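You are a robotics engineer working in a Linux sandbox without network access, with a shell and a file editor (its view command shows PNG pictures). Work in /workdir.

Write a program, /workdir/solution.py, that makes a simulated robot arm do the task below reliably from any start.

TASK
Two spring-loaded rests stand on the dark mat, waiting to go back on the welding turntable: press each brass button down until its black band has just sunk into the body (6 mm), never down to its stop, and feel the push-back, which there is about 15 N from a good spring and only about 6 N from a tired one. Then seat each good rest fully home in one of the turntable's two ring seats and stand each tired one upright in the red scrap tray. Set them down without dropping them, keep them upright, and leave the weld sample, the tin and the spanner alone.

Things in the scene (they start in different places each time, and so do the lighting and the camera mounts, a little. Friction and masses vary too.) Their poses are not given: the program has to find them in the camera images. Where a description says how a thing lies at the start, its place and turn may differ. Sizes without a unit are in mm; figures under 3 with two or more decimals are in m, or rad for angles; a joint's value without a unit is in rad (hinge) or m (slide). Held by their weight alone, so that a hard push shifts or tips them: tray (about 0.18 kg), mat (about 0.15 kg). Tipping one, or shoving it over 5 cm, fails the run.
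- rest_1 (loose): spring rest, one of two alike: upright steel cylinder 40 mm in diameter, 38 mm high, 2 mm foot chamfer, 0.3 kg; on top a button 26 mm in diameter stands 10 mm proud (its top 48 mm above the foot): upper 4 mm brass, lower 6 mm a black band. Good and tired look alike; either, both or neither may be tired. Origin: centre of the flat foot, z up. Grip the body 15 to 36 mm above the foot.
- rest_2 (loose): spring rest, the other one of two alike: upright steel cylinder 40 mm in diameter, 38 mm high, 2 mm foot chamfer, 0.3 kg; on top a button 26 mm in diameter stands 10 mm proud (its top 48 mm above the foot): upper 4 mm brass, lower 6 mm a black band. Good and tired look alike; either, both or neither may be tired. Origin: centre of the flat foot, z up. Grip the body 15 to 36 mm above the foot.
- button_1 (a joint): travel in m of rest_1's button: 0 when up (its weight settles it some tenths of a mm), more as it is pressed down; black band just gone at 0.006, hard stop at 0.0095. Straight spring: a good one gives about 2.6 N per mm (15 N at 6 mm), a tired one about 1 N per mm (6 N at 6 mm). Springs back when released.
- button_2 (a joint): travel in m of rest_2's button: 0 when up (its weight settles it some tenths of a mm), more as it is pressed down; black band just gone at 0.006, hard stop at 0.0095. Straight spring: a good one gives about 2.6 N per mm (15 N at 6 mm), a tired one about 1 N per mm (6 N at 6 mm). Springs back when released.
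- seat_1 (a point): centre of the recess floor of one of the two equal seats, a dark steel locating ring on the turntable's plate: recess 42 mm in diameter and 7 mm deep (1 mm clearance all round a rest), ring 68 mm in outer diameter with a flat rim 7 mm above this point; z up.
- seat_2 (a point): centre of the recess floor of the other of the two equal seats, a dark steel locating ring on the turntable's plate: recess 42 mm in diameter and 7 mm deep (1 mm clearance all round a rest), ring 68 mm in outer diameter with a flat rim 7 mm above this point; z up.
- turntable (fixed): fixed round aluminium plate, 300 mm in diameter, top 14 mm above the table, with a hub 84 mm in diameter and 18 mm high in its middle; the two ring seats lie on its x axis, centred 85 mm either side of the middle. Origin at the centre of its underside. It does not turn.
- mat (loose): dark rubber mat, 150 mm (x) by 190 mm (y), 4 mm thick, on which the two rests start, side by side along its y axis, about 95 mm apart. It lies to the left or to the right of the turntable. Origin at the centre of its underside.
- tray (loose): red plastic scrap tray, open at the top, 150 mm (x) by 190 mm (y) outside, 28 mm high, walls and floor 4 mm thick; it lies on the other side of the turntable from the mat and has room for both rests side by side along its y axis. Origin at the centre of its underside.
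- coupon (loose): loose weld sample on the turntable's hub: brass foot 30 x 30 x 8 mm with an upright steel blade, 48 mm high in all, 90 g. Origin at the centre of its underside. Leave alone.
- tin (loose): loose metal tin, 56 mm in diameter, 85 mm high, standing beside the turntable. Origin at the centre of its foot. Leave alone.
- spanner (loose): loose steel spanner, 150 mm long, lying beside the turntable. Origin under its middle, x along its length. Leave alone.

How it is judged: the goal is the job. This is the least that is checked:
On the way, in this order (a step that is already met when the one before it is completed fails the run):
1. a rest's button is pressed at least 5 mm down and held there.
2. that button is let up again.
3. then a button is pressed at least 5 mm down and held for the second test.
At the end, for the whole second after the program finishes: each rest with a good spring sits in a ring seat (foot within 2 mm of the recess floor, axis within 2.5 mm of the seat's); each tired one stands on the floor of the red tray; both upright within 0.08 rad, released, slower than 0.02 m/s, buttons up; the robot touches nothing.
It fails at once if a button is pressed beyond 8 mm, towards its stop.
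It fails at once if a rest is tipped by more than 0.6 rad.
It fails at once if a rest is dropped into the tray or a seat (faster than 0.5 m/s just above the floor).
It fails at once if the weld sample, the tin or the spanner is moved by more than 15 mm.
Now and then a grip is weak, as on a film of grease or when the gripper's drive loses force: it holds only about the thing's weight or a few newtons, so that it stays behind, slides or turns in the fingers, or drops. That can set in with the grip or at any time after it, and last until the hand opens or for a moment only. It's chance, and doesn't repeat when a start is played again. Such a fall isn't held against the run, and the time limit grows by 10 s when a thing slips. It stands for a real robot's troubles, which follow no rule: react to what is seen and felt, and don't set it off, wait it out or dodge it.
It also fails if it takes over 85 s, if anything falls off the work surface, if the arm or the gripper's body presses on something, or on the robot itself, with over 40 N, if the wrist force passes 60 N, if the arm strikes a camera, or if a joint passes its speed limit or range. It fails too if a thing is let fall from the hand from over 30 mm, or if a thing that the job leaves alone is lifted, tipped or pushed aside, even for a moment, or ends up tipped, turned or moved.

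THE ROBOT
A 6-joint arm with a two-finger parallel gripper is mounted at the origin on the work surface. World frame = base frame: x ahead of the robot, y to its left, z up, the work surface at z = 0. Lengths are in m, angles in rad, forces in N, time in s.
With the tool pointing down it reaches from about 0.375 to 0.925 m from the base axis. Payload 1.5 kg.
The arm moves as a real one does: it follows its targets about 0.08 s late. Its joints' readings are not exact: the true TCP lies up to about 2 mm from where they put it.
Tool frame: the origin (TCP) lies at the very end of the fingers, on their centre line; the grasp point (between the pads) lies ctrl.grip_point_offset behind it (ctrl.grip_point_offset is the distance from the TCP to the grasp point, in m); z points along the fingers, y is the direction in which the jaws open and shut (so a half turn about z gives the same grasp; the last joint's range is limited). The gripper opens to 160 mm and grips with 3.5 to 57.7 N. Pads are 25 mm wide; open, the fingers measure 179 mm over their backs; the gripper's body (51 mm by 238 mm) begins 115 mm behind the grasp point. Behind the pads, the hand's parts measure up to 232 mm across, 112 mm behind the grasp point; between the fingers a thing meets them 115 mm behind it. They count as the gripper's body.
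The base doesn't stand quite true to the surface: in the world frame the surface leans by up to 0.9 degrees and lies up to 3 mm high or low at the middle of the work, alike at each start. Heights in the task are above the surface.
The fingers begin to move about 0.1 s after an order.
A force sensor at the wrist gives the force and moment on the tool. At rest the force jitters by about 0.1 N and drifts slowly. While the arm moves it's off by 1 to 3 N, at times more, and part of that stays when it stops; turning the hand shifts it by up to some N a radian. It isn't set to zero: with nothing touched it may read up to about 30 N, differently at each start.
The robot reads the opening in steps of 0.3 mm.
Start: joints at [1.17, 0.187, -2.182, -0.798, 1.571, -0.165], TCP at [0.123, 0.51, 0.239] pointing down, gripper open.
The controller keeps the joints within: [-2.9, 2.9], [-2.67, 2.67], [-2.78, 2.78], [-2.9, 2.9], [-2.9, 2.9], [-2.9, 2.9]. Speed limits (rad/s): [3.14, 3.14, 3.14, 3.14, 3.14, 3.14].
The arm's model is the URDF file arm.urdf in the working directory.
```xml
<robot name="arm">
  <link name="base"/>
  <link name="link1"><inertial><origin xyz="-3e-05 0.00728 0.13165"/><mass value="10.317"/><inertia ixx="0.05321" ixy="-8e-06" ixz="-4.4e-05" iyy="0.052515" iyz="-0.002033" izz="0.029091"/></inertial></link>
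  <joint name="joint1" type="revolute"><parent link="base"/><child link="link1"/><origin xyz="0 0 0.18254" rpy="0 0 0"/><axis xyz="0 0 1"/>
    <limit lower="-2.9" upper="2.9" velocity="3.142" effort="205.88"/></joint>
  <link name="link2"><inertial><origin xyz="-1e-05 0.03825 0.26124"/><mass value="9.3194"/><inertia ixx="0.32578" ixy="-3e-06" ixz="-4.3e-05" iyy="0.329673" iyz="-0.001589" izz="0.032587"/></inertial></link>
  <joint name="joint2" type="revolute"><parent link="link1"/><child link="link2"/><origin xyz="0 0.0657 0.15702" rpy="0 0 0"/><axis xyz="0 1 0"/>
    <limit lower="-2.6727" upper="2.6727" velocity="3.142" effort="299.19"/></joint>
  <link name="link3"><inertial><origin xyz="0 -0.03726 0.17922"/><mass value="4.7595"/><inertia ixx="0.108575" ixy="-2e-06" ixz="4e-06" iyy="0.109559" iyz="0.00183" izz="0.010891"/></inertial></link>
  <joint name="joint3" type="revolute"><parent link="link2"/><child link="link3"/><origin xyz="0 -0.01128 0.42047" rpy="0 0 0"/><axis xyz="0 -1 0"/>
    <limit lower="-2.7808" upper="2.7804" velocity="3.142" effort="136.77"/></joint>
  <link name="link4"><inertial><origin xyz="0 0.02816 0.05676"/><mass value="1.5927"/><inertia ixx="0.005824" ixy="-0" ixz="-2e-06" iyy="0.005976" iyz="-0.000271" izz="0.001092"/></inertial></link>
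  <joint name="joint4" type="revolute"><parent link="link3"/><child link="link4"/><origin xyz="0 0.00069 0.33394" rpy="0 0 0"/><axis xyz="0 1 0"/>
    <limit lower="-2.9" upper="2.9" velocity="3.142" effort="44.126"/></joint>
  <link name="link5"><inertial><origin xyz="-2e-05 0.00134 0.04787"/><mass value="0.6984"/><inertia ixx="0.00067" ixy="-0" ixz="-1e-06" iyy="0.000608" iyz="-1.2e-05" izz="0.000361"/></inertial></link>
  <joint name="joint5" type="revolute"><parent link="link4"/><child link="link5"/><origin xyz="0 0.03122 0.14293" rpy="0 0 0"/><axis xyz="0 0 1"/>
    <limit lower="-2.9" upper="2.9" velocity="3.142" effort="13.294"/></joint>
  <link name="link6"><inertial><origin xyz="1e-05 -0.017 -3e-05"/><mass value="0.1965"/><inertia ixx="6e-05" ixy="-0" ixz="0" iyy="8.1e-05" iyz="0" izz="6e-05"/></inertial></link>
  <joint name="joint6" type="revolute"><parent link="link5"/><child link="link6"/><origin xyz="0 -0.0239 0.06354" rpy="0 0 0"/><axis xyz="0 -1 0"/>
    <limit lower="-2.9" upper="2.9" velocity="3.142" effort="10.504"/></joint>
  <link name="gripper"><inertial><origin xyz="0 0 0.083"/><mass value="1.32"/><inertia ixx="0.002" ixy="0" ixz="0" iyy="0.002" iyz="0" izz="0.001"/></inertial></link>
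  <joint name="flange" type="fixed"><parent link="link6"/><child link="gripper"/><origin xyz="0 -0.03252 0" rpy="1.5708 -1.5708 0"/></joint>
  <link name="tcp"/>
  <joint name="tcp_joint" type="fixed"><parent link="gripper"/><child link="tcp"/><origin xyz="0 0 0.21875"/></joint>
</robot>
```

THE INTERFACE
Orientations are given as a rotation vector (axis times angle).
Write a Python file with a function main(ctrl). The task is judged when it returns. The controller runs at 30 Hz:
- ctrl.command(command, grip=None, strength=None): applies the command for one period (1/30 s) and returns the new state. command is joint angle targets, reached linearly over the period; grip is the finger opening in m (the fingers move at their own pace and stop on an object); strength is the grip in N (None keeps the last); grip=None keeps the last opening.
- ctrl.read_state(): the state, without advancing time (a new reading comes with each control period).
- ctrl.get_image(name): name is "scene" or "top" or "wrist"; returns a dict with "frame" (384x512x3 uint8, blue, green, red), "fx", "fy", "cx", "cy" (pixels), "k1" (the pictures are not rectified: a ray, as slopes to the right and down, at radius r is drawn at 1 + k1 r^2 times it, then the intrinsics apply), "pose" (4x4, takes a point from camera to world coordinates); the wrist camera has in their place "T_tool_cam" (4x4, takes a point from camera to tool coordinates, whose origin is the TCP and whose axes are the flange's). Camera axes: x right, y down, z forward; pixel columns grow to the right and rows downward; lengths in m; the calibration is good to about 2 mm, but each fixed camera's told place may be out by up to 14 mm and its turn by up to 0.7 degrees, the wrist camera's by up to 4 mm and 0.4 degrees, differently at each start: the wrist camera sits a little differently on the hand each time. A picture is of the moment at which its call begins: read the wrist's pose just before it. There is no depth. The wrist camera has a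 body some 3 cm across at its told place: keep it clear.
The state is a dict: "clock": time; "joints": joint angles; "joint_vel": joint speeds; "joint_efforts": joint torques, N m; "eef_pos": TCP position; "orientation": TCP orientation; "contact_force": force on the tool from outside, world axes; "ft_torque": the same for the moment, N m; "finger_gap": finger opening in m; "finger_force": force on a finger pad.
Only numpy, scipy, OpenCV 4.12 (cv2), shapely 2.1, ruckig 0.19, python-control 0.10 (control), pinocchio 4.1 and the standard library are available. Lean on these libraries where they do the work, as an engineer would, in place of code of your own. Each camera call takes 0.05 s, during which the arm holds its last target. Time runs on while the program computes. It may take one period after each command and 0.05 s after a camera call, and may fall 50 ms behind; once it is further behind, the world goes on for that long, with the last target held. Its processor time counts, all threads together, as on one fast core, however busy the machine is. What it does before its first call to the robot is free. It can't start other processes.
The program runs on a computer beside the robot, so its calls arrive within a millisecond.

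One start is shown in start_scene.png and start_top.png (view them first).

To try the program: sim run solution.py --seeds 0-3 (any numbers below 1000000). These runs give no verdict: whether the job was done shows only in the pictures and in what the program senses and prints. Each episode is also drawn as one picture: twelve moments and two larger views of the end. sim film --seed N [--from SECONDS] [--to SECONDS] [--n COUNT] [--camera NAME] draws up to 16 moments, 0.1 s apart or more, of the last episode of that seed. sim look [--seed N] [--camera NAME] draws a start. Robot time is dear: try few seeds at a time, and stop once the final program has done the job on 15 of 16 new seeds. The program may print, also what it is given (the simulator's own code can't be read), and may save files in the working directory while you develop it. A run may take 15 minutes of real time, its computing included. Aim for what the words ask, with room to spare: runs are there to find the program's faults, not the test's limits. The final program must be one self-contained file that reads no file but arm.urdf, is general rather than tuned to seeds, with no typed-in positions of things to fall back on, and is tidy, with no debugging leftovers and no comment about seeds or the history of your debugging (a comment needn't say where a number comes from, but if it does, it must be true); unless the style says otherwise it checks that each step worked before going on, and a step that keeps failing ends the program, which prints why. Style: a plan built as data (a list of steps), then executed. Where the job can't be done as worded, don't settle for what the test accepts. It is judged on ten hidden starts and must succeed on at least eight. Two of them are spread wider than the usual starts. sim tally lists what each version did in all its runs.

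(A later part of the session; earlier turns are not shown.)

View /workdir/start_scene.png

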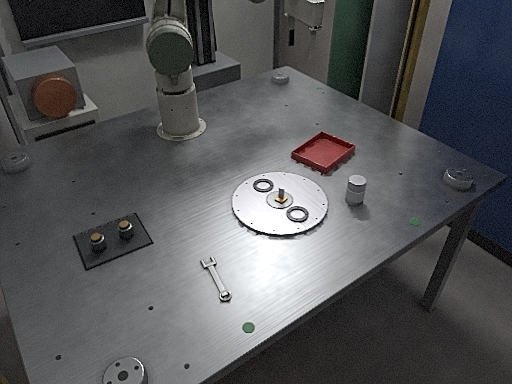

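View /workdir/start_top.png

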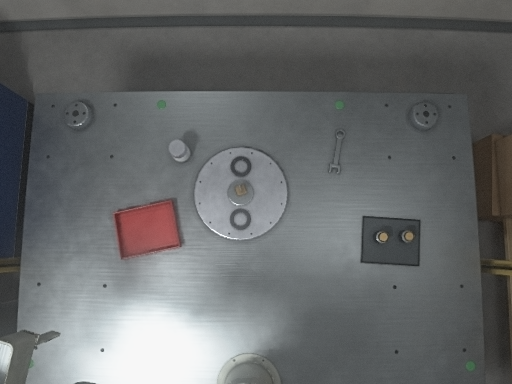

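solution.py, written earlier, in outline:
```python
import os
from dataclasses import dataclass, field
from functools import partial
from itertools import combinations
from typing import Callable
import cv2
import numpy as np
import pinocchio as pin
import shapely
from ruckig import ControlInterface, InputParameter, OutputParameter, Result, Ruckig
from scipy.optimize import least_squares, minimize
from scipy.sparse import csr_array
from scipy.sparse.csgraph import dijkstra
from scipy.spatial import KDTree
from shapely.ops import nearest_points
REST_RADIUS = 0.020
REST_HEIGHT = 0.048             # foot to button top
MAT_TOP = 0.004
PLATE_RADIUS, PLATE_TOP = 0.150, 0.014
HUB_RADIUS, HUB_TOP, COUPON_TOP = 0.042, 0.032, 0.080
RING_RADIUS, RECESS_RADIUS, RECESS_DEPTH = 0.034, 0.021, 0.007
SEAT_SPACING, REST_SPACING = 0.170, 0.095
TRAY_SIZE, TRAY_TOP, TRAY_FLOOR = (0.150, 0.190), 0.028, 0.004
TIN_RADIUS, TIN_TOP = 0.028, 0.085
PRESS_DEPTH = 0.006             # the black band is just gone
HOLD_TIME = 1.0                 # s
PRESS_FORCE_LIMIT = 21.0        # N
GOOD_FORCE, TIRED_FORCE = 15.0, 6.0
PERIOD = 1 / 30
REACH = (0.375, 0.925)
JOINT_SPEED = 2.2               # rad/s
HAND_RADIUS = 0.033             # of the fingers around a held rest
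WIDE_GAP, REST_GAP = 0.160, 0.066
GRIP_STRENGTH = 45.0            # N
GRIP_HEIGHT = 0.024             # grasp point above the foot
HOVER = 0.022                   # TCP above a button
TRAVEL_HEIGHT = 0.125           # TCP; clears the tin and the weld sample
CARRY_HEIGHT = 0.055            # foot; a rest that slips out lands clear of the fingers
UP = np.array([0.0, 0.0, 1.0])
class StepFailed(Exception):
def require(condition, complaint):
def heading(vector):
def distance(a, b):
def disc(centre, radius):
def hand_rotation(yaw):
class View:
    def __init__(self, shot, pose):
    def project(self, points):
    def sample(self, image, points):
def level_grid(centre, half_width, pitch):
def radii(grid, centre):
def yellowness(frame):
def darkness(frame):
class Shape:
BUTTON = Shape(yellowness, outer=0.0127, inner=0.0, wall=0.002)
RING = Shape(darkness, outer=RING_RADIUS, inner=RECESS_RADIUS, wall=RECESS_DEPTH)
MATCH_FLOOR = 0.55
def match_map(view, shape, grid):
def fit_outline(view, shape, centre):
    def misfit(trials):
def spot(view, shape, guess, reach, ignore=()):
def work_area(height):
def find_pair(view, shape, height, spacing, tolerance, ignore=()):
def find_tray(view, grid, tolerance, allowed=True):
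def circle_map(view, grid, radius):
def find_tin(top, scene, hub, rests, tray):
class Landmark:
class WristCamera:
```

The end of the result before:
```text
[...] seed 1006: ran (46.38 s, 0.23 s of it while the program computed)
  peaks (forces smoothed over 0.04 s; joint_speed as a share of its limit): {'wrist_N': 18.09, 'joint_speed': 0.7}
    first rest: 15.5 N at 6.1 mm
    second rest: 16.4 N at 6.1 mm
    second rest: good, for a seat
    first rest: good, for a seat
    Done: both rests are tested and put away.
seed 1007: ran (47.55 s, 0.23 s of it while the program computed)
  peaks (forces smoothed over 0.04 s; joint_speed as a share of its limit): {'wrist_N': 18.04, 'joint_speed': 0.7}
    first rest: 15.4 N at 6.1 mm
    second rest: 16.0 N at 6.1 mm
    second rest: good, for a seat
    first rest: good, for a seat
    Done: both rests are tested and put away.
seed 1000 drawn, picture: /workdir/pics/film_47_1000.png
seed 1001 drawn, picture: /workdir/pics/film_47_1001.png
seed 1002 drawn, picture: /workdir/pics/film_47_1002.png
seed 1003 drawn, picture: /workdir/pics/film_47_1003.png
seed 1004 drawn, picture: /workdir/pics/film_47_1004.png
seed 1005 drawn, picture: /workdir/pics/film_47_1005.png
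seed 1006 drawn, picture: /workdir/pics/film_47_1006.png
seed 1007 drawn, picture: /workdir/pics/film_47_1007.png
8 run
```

```bash
cd /workdir; cat > dev/ends.py <<'E'
import sys,cv2,numpy as np
T=[]
for f in sys.argv[1:]:
    im=cv2.imread(f); T.append(np.hstack([cv2.resize(im[:225,:300][60:200],(300,140)).repeat(1,0) if 0 else cv2.resize(im[675:,:600],(480,370)),cv2.resize(im[775:1025,650:1150],(620,370))]))
cv2.imwrite('dev/m.png',np.vstack([np.hstack(T[i:i+2]) for i in range(0,len(T),2)]))
E
python dev/ends.py pics/film_47_100?.png; sim film --seed 1006 --from 12 --to 15.5 --n 8 --camera wrist
```

View /workdir/dev/m.png

```text
picture: /workdir/pics/part_2_1006.png
```

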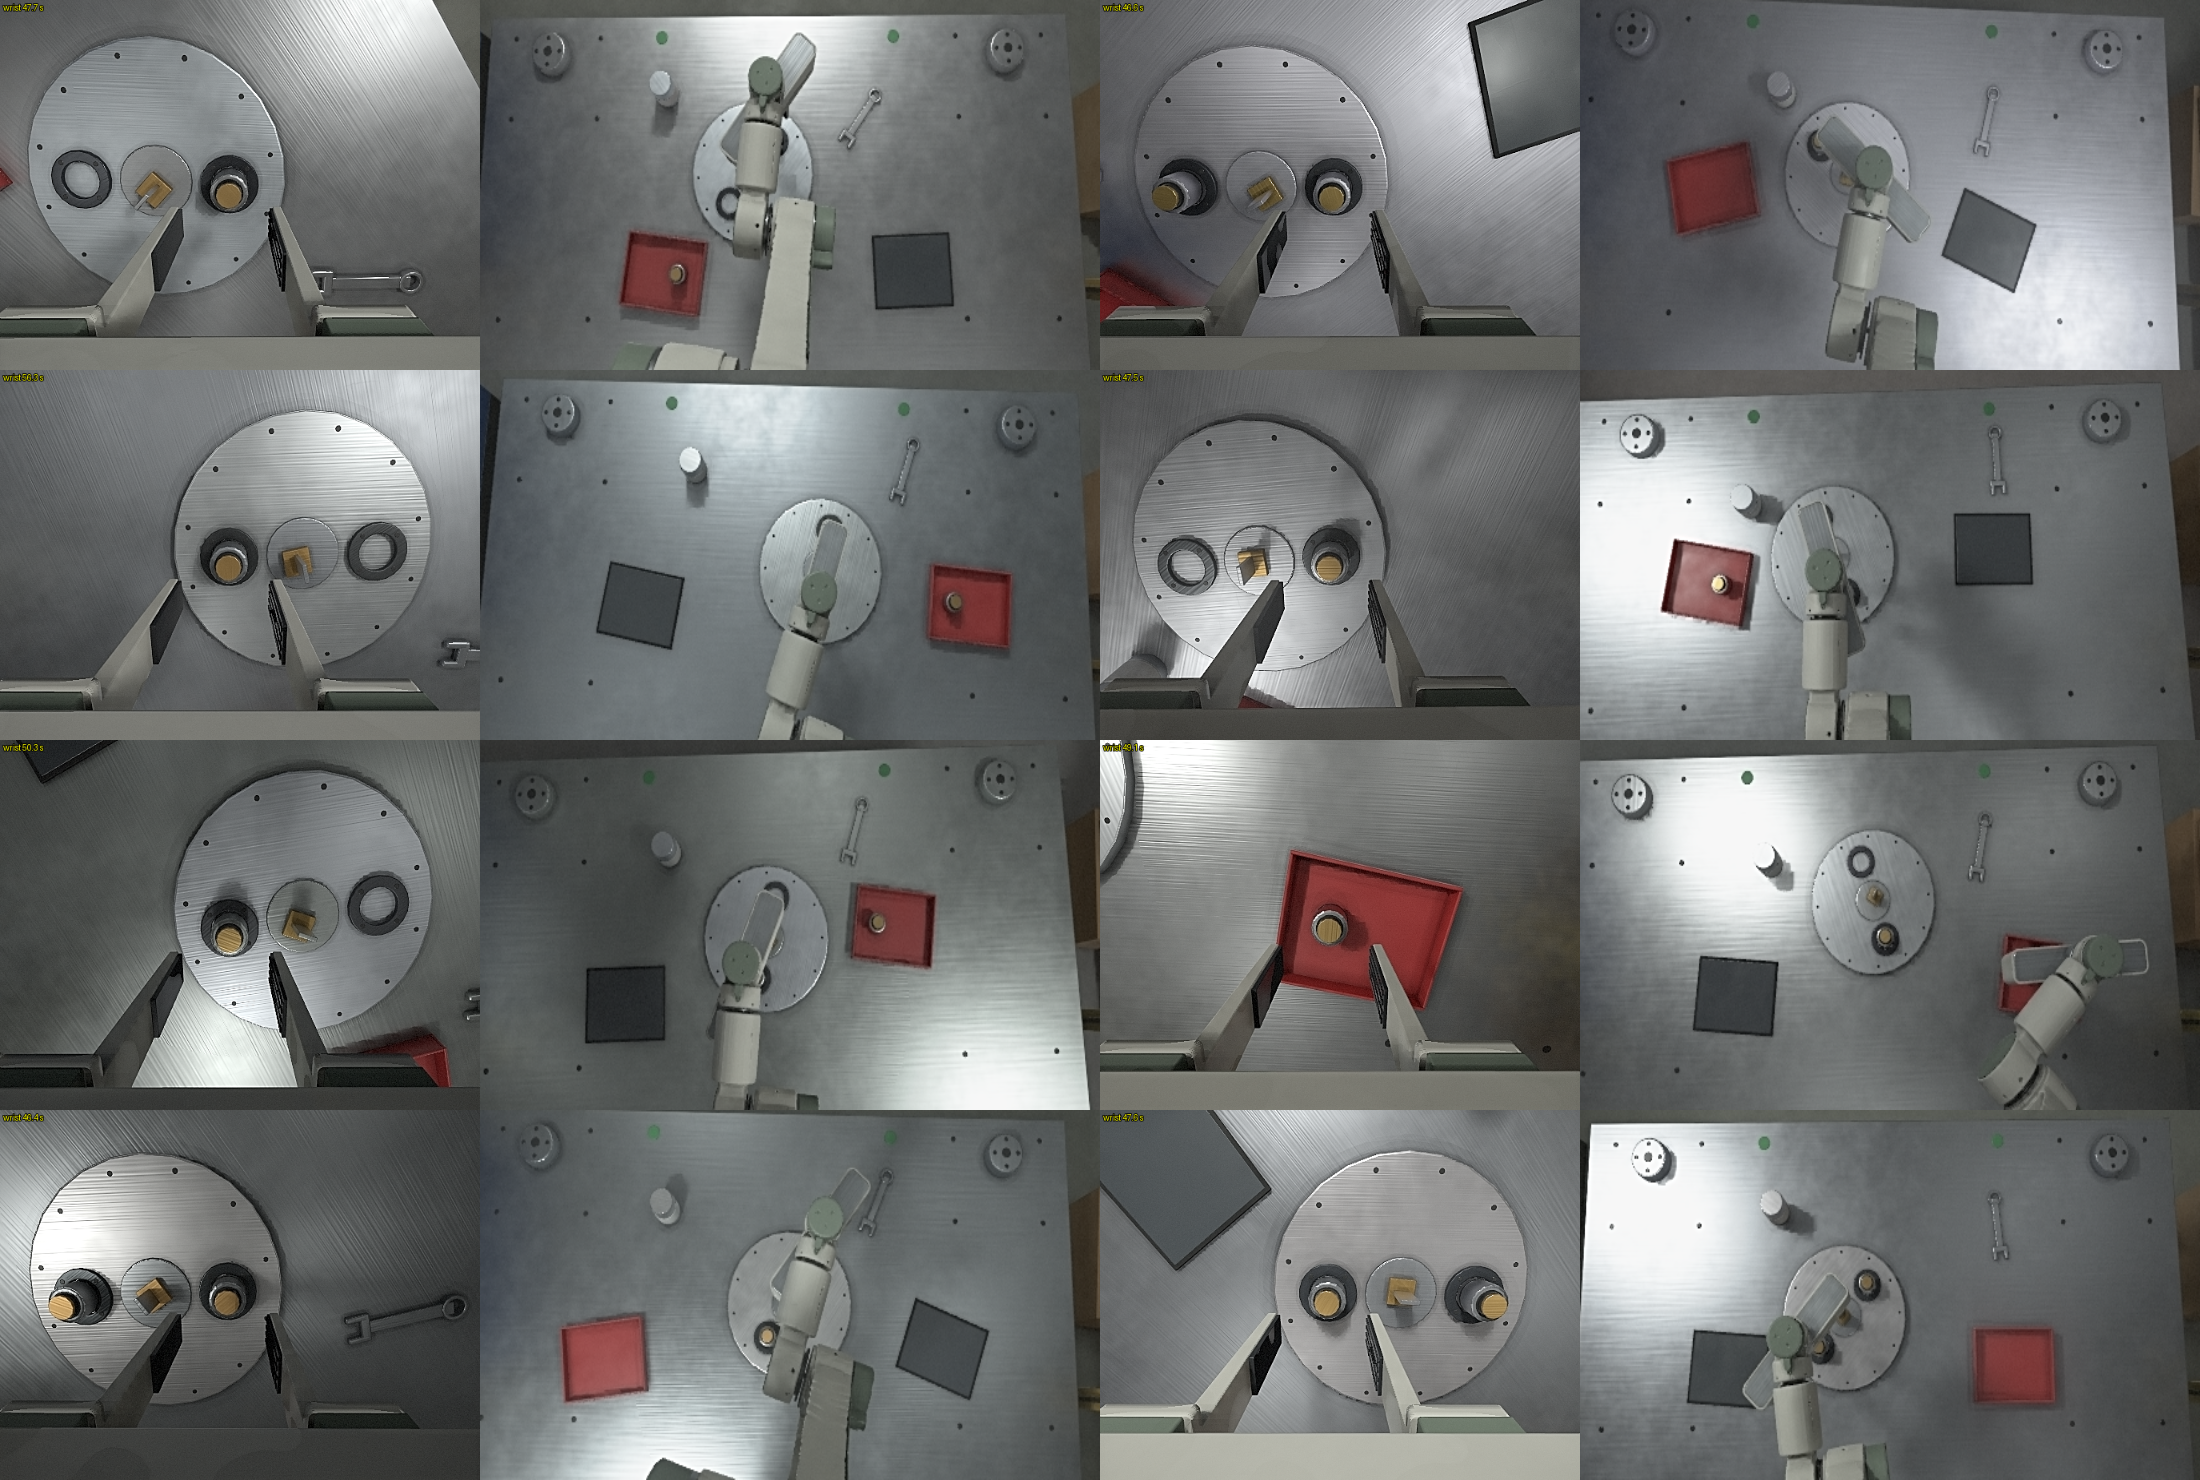

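```bash
cd /workdir; sim run solution.py --seeds 1008-1015 | grep -v "printed\|drawn\|good, for\|tired, for"; python dev/ends.py pics/film_*_100[89].png pics/film_*_101[0-5].png
python - <<'E'
import glob,cv2,numpy as np,subprocess
T=[]
for s in range(1000,1016):
    p=subprocess.run(['sim','look','--seed',str(s),'--camera','top'],capture_output=True,text=True).stdout.split()[-1]
    a=cv2.imread(p); e=cv2.imread(glob.glob(f'pics/film_*_{s}.png')[0])[675:,600:]; 
    e=cv2.resize(e[:450],(512,384),interpolation=cv2.INTER_AREA) if e.shape[0]<=452 else cv2.resize(e,(512,384),interpolation=cv2.INTER_AREA)
    ga,ge=[cv2.cvtColor(x,cv2.COLOR_BGR2GRAY) for x in (a,e)]
    T.append(cv2.resize(np.dstack([ga,ga,ge])[80:300,70:450],None,fx=1.4,fy=1.4))
cv2.imwrite('dev/d.png',np.vstack([np.hstack(T[i:i+4]) for i in range(0,16,4)]))
E
```

View /workdir/dev/m.png

View /workdir/dev/d.png

```text
seed 1008: ran (49.45 s, 0.2 s of it while the program computed)
  peaks (forces smoothed over 0.04 s; joint_speed as a share of its limit): {'wrist_N': 17.08, 'joint_speed': 0.7}
    first rest: 6.0 N at 6.1 mm
    second rest: 15.2 N at 6.1 mm
    Done: both rests are tested and put away.
seed 1009: ran (48.12 s, 0.2 s of it while the program computed)
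  peaks (forces smoothed over 0.04 s; joint_speed as a share of its limit): {'wrist_N': 17.6, 'joint_speed': 0.7}
    first rest: 15.9 N at 6.1 mm
    second rest: 6.3 N at 6.0 mm
    Done: both rests are tested and put away.
seed 1010: ran (47.68 s, 0.23 s of it while the program computed)
  peaks (forces smoothed over 0.04 s; joint_speed as a share of its limit): {'wrist_N': 18.59, 'joint_speed': 0.7}
    first rest: 6.1 N at 6.1 mm
    second rest: 16.4 N at 6.1 mm
    Done: both rests are tested and put away.
seed 1011: ran (50.1 s, 0.22 s of it while the program computed)
  peaks (forces smoothed over 0.04 s; joint_speed as a share of its limit): {'wrist_N': 18.44, 'joint_speed': 0.7}
    first rest: 6.0 N at 6.1 mm
    second rest: 16.4 N at 6.1 mm
    Done: both rests are tested and put away.
seed 1012: stopped at 85.00 s: out of time (85.0 s, 0.24 s of it while the program computed)
  peaks (forces smoothed over 0.04 s; joint_speed as a share of its limit): {'wrist_N': 28.62, 'joint_speed': 0.7}
    first rest: 15.5 N at 6.1 mm
    second rest: 16.1 N at 6.1 mm
    put the first rest away: it jams on the ring
    put the first rest away: it jams on the ring
    put the first rest away: it jams on the ring
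    put the first rest away: it jams on the ring
seed 1013: ran (46.91 s, 0.23 s of it while the program computed)
  peaks (forces smoothed over 0.04 s; joint_speed as a share of its limit): {'wrist_N': 17.43, 'joint_speed': 0.7}
    first rest: 15.3 N at 6.1 mm
    second rest: 15.9 N at 6.1 mm
    Done: both rests are tested and put away.
seed 1014: ran (49.36 s, 0.21 s of it while the program computed)
  peaks (forces smoothed over 0.04 s; joint_speed as a share of its limit): {'wrist_N': 17.63, 'joint_speed': 0.7}
    first rest: 15.8 N at 6.1 mm
    second rest: 6.2 N at 6.1 mm
    Done: both rests are tested and put away.
seed 1015: ran (49.15 s, 0.27 s of it while the program computed)
  peaks (forces smoothed over 0.04 s; joint_speed as a share of its limit): {'wrist_N': 18.64, 'joint_speed': 0.7}
    first rest: 5.8 N at 6.1 mm
    second rest: 16.5 N at 6.1 mm
    Done: both rests are tested and put away.
8 run
```

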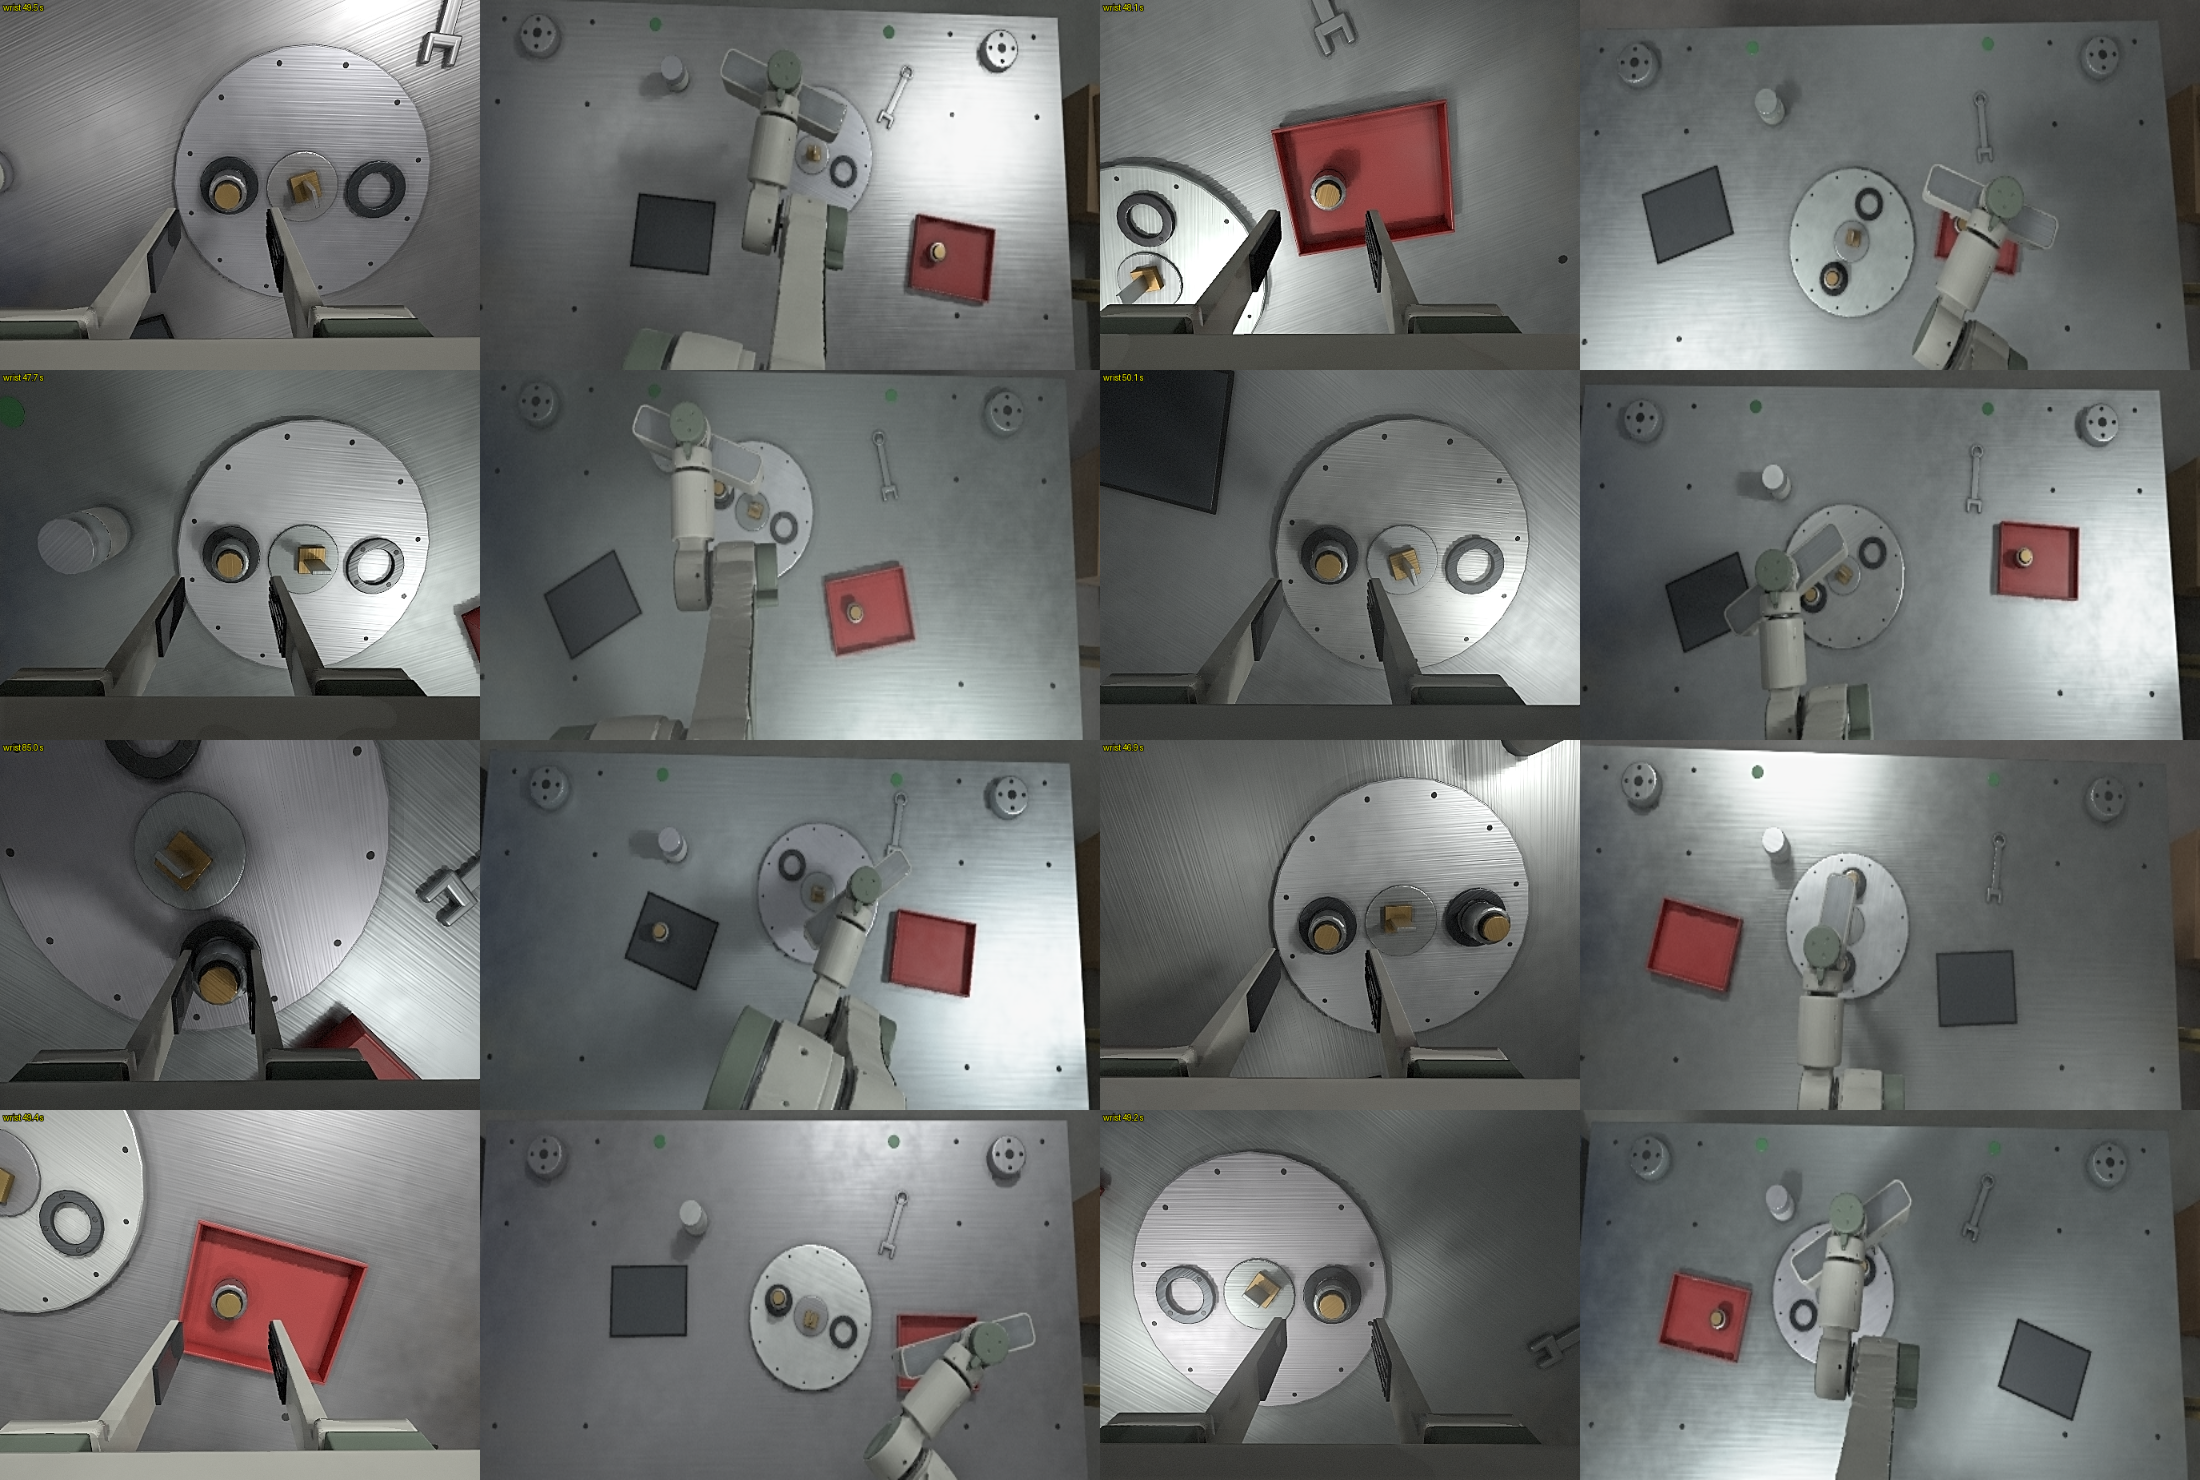

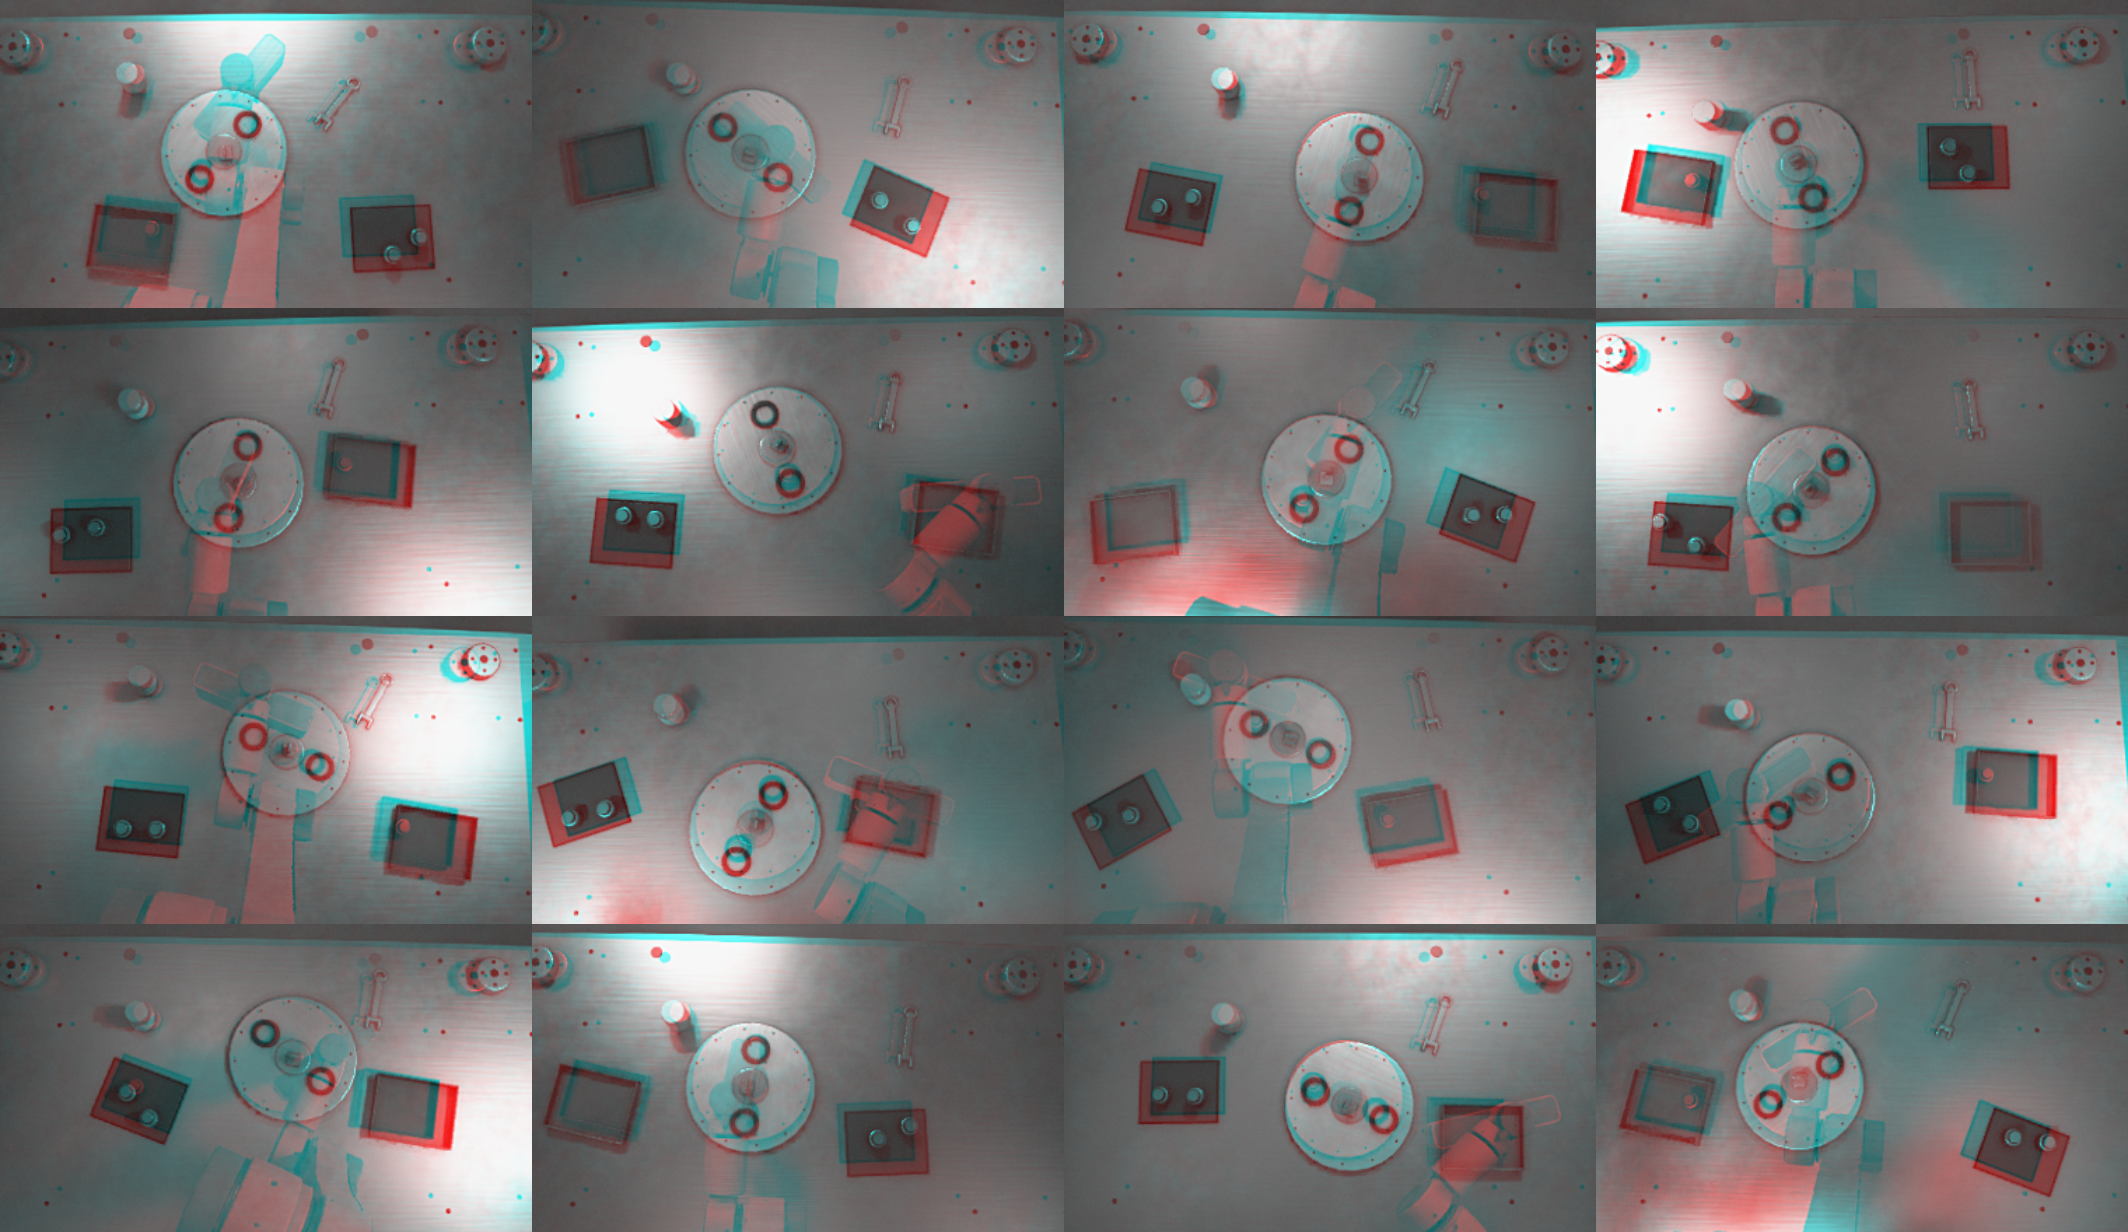

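```bash
cd /workdir; cat solution.py dev/wrap.py > dev_run.py; cat >> dev_run.py <<'E'
_sr=Job.search_recess
def _stop(self,p):
    _pk.dump([(m.point,m.sightings) for m in self.seats+self.buttons],open('/workdir/dev/marks.pkl','wb')); print([m.point*1e3 for m in self.seats+self.buttons]); raise SystemExit
Job.search_recess=_stop
E
mkdir -p dev/old; mv dev/run_* dev/old; sim run dev_run.py --seeds 1012 | head -20
cat > dev/mk.py <<'E'
import sys,glob,pickle; sys.path.insert(0,'.')
from solution import *
np.set_printoptions(precision=2,suppress=True)
M=pickle.load(open('dev/marks.pkl','rb')); T=[]
marks=[Landmark(RING if i<2 else BUTTON,p.copy(),.01 if i<2 else .0004,s) for i,(p,s) in enumerate(M)]
c=WristCamera(None); c.triangulate(marks,True); print(c.mount_error*1e3)
for m in marks:
    print(m.point*1e3,[c._view(sh,t,c.mount_error).project(m.point)-px for sh,t,px in m.sightings])
for m in marks[:2]:
    row=[]
    for sh,t,px in m.sightings:
        v=c._view(sh,t,c.mount_error); im=v.sample(v.frame,level_grid(m.point,.05,.00025))
        for r in (84,136): cv2.circle(im,(200,200),r,(0,255,0),1)
        row.append(im)
    T.append(np.hstack(row))
cv2.imwrite('dev/m.png',np.vstack(T))
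E
python dev/mk.py
```

View /workdir/dev/m.png

```text
seed 1012: stopped at 31.87 s: the program stopped with an error, or used up its computing time (31.87 s, 0.22 s of it while the program computed)
  peaks (forces smoothed over 0.04 s; joint_speed as a share of its limit): {'wrist_N': 18.16, 'joint_speed': 0.7}
  printed:
     17.2 first rest: 15.5 N at 6.1 mm
     23.0 second rest: 16.2 N at 6.1 mm
     23.0 mount [ 3.2 -0.1 -0.8  1.9  4.4  0.2] plane [ 8.6  3.3 -4.4] seat d 170.0 [3, 3, 3, 3]
     23.0 second rest: good, for a seat
     23.0 first rest: good, for a seat
     26.1 held foot [-0.5 -0.1 12.7]
     31.6 lower -> 4.3 xy [ 1.1 -0.2]
     31.9 [array([ 591.1, -161.6,   19.6]), array([702.6, -33.4,  24.4]), array([497.4, 226.6,  53.2]), array([553.7, 278.8,  52.4])]
     31.9 in-hand shifts [0.1, 0.1, 0.2, 0.2]
seed 1012 drawn, picture: /workdir/pics/film_56_1012.png
1 run
[ 3.21 -0.08 -0.81  1.89  4.42  0.18]
[ 591.05 -161.58   19.57] [array([0.27, 0.04]), array([-0.17, -0.17]), array([0.15, 0.12])]
[702.63 -33.35  24.44] [array([ 0.03, -0.01]), array([-0.03,  0.03]), array([ 0.05, -0.02])]
[497.84 227.11  53.21] [array([ 0.07, -0.01]), array([-0.1 ,  0.07]), array([ 0.03, -0.08])]
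[553.67 278.77  52.41] [array([-0.05,  0.01]), array([-0.03,  0.09]), array([-0.14, -0.07])]
```

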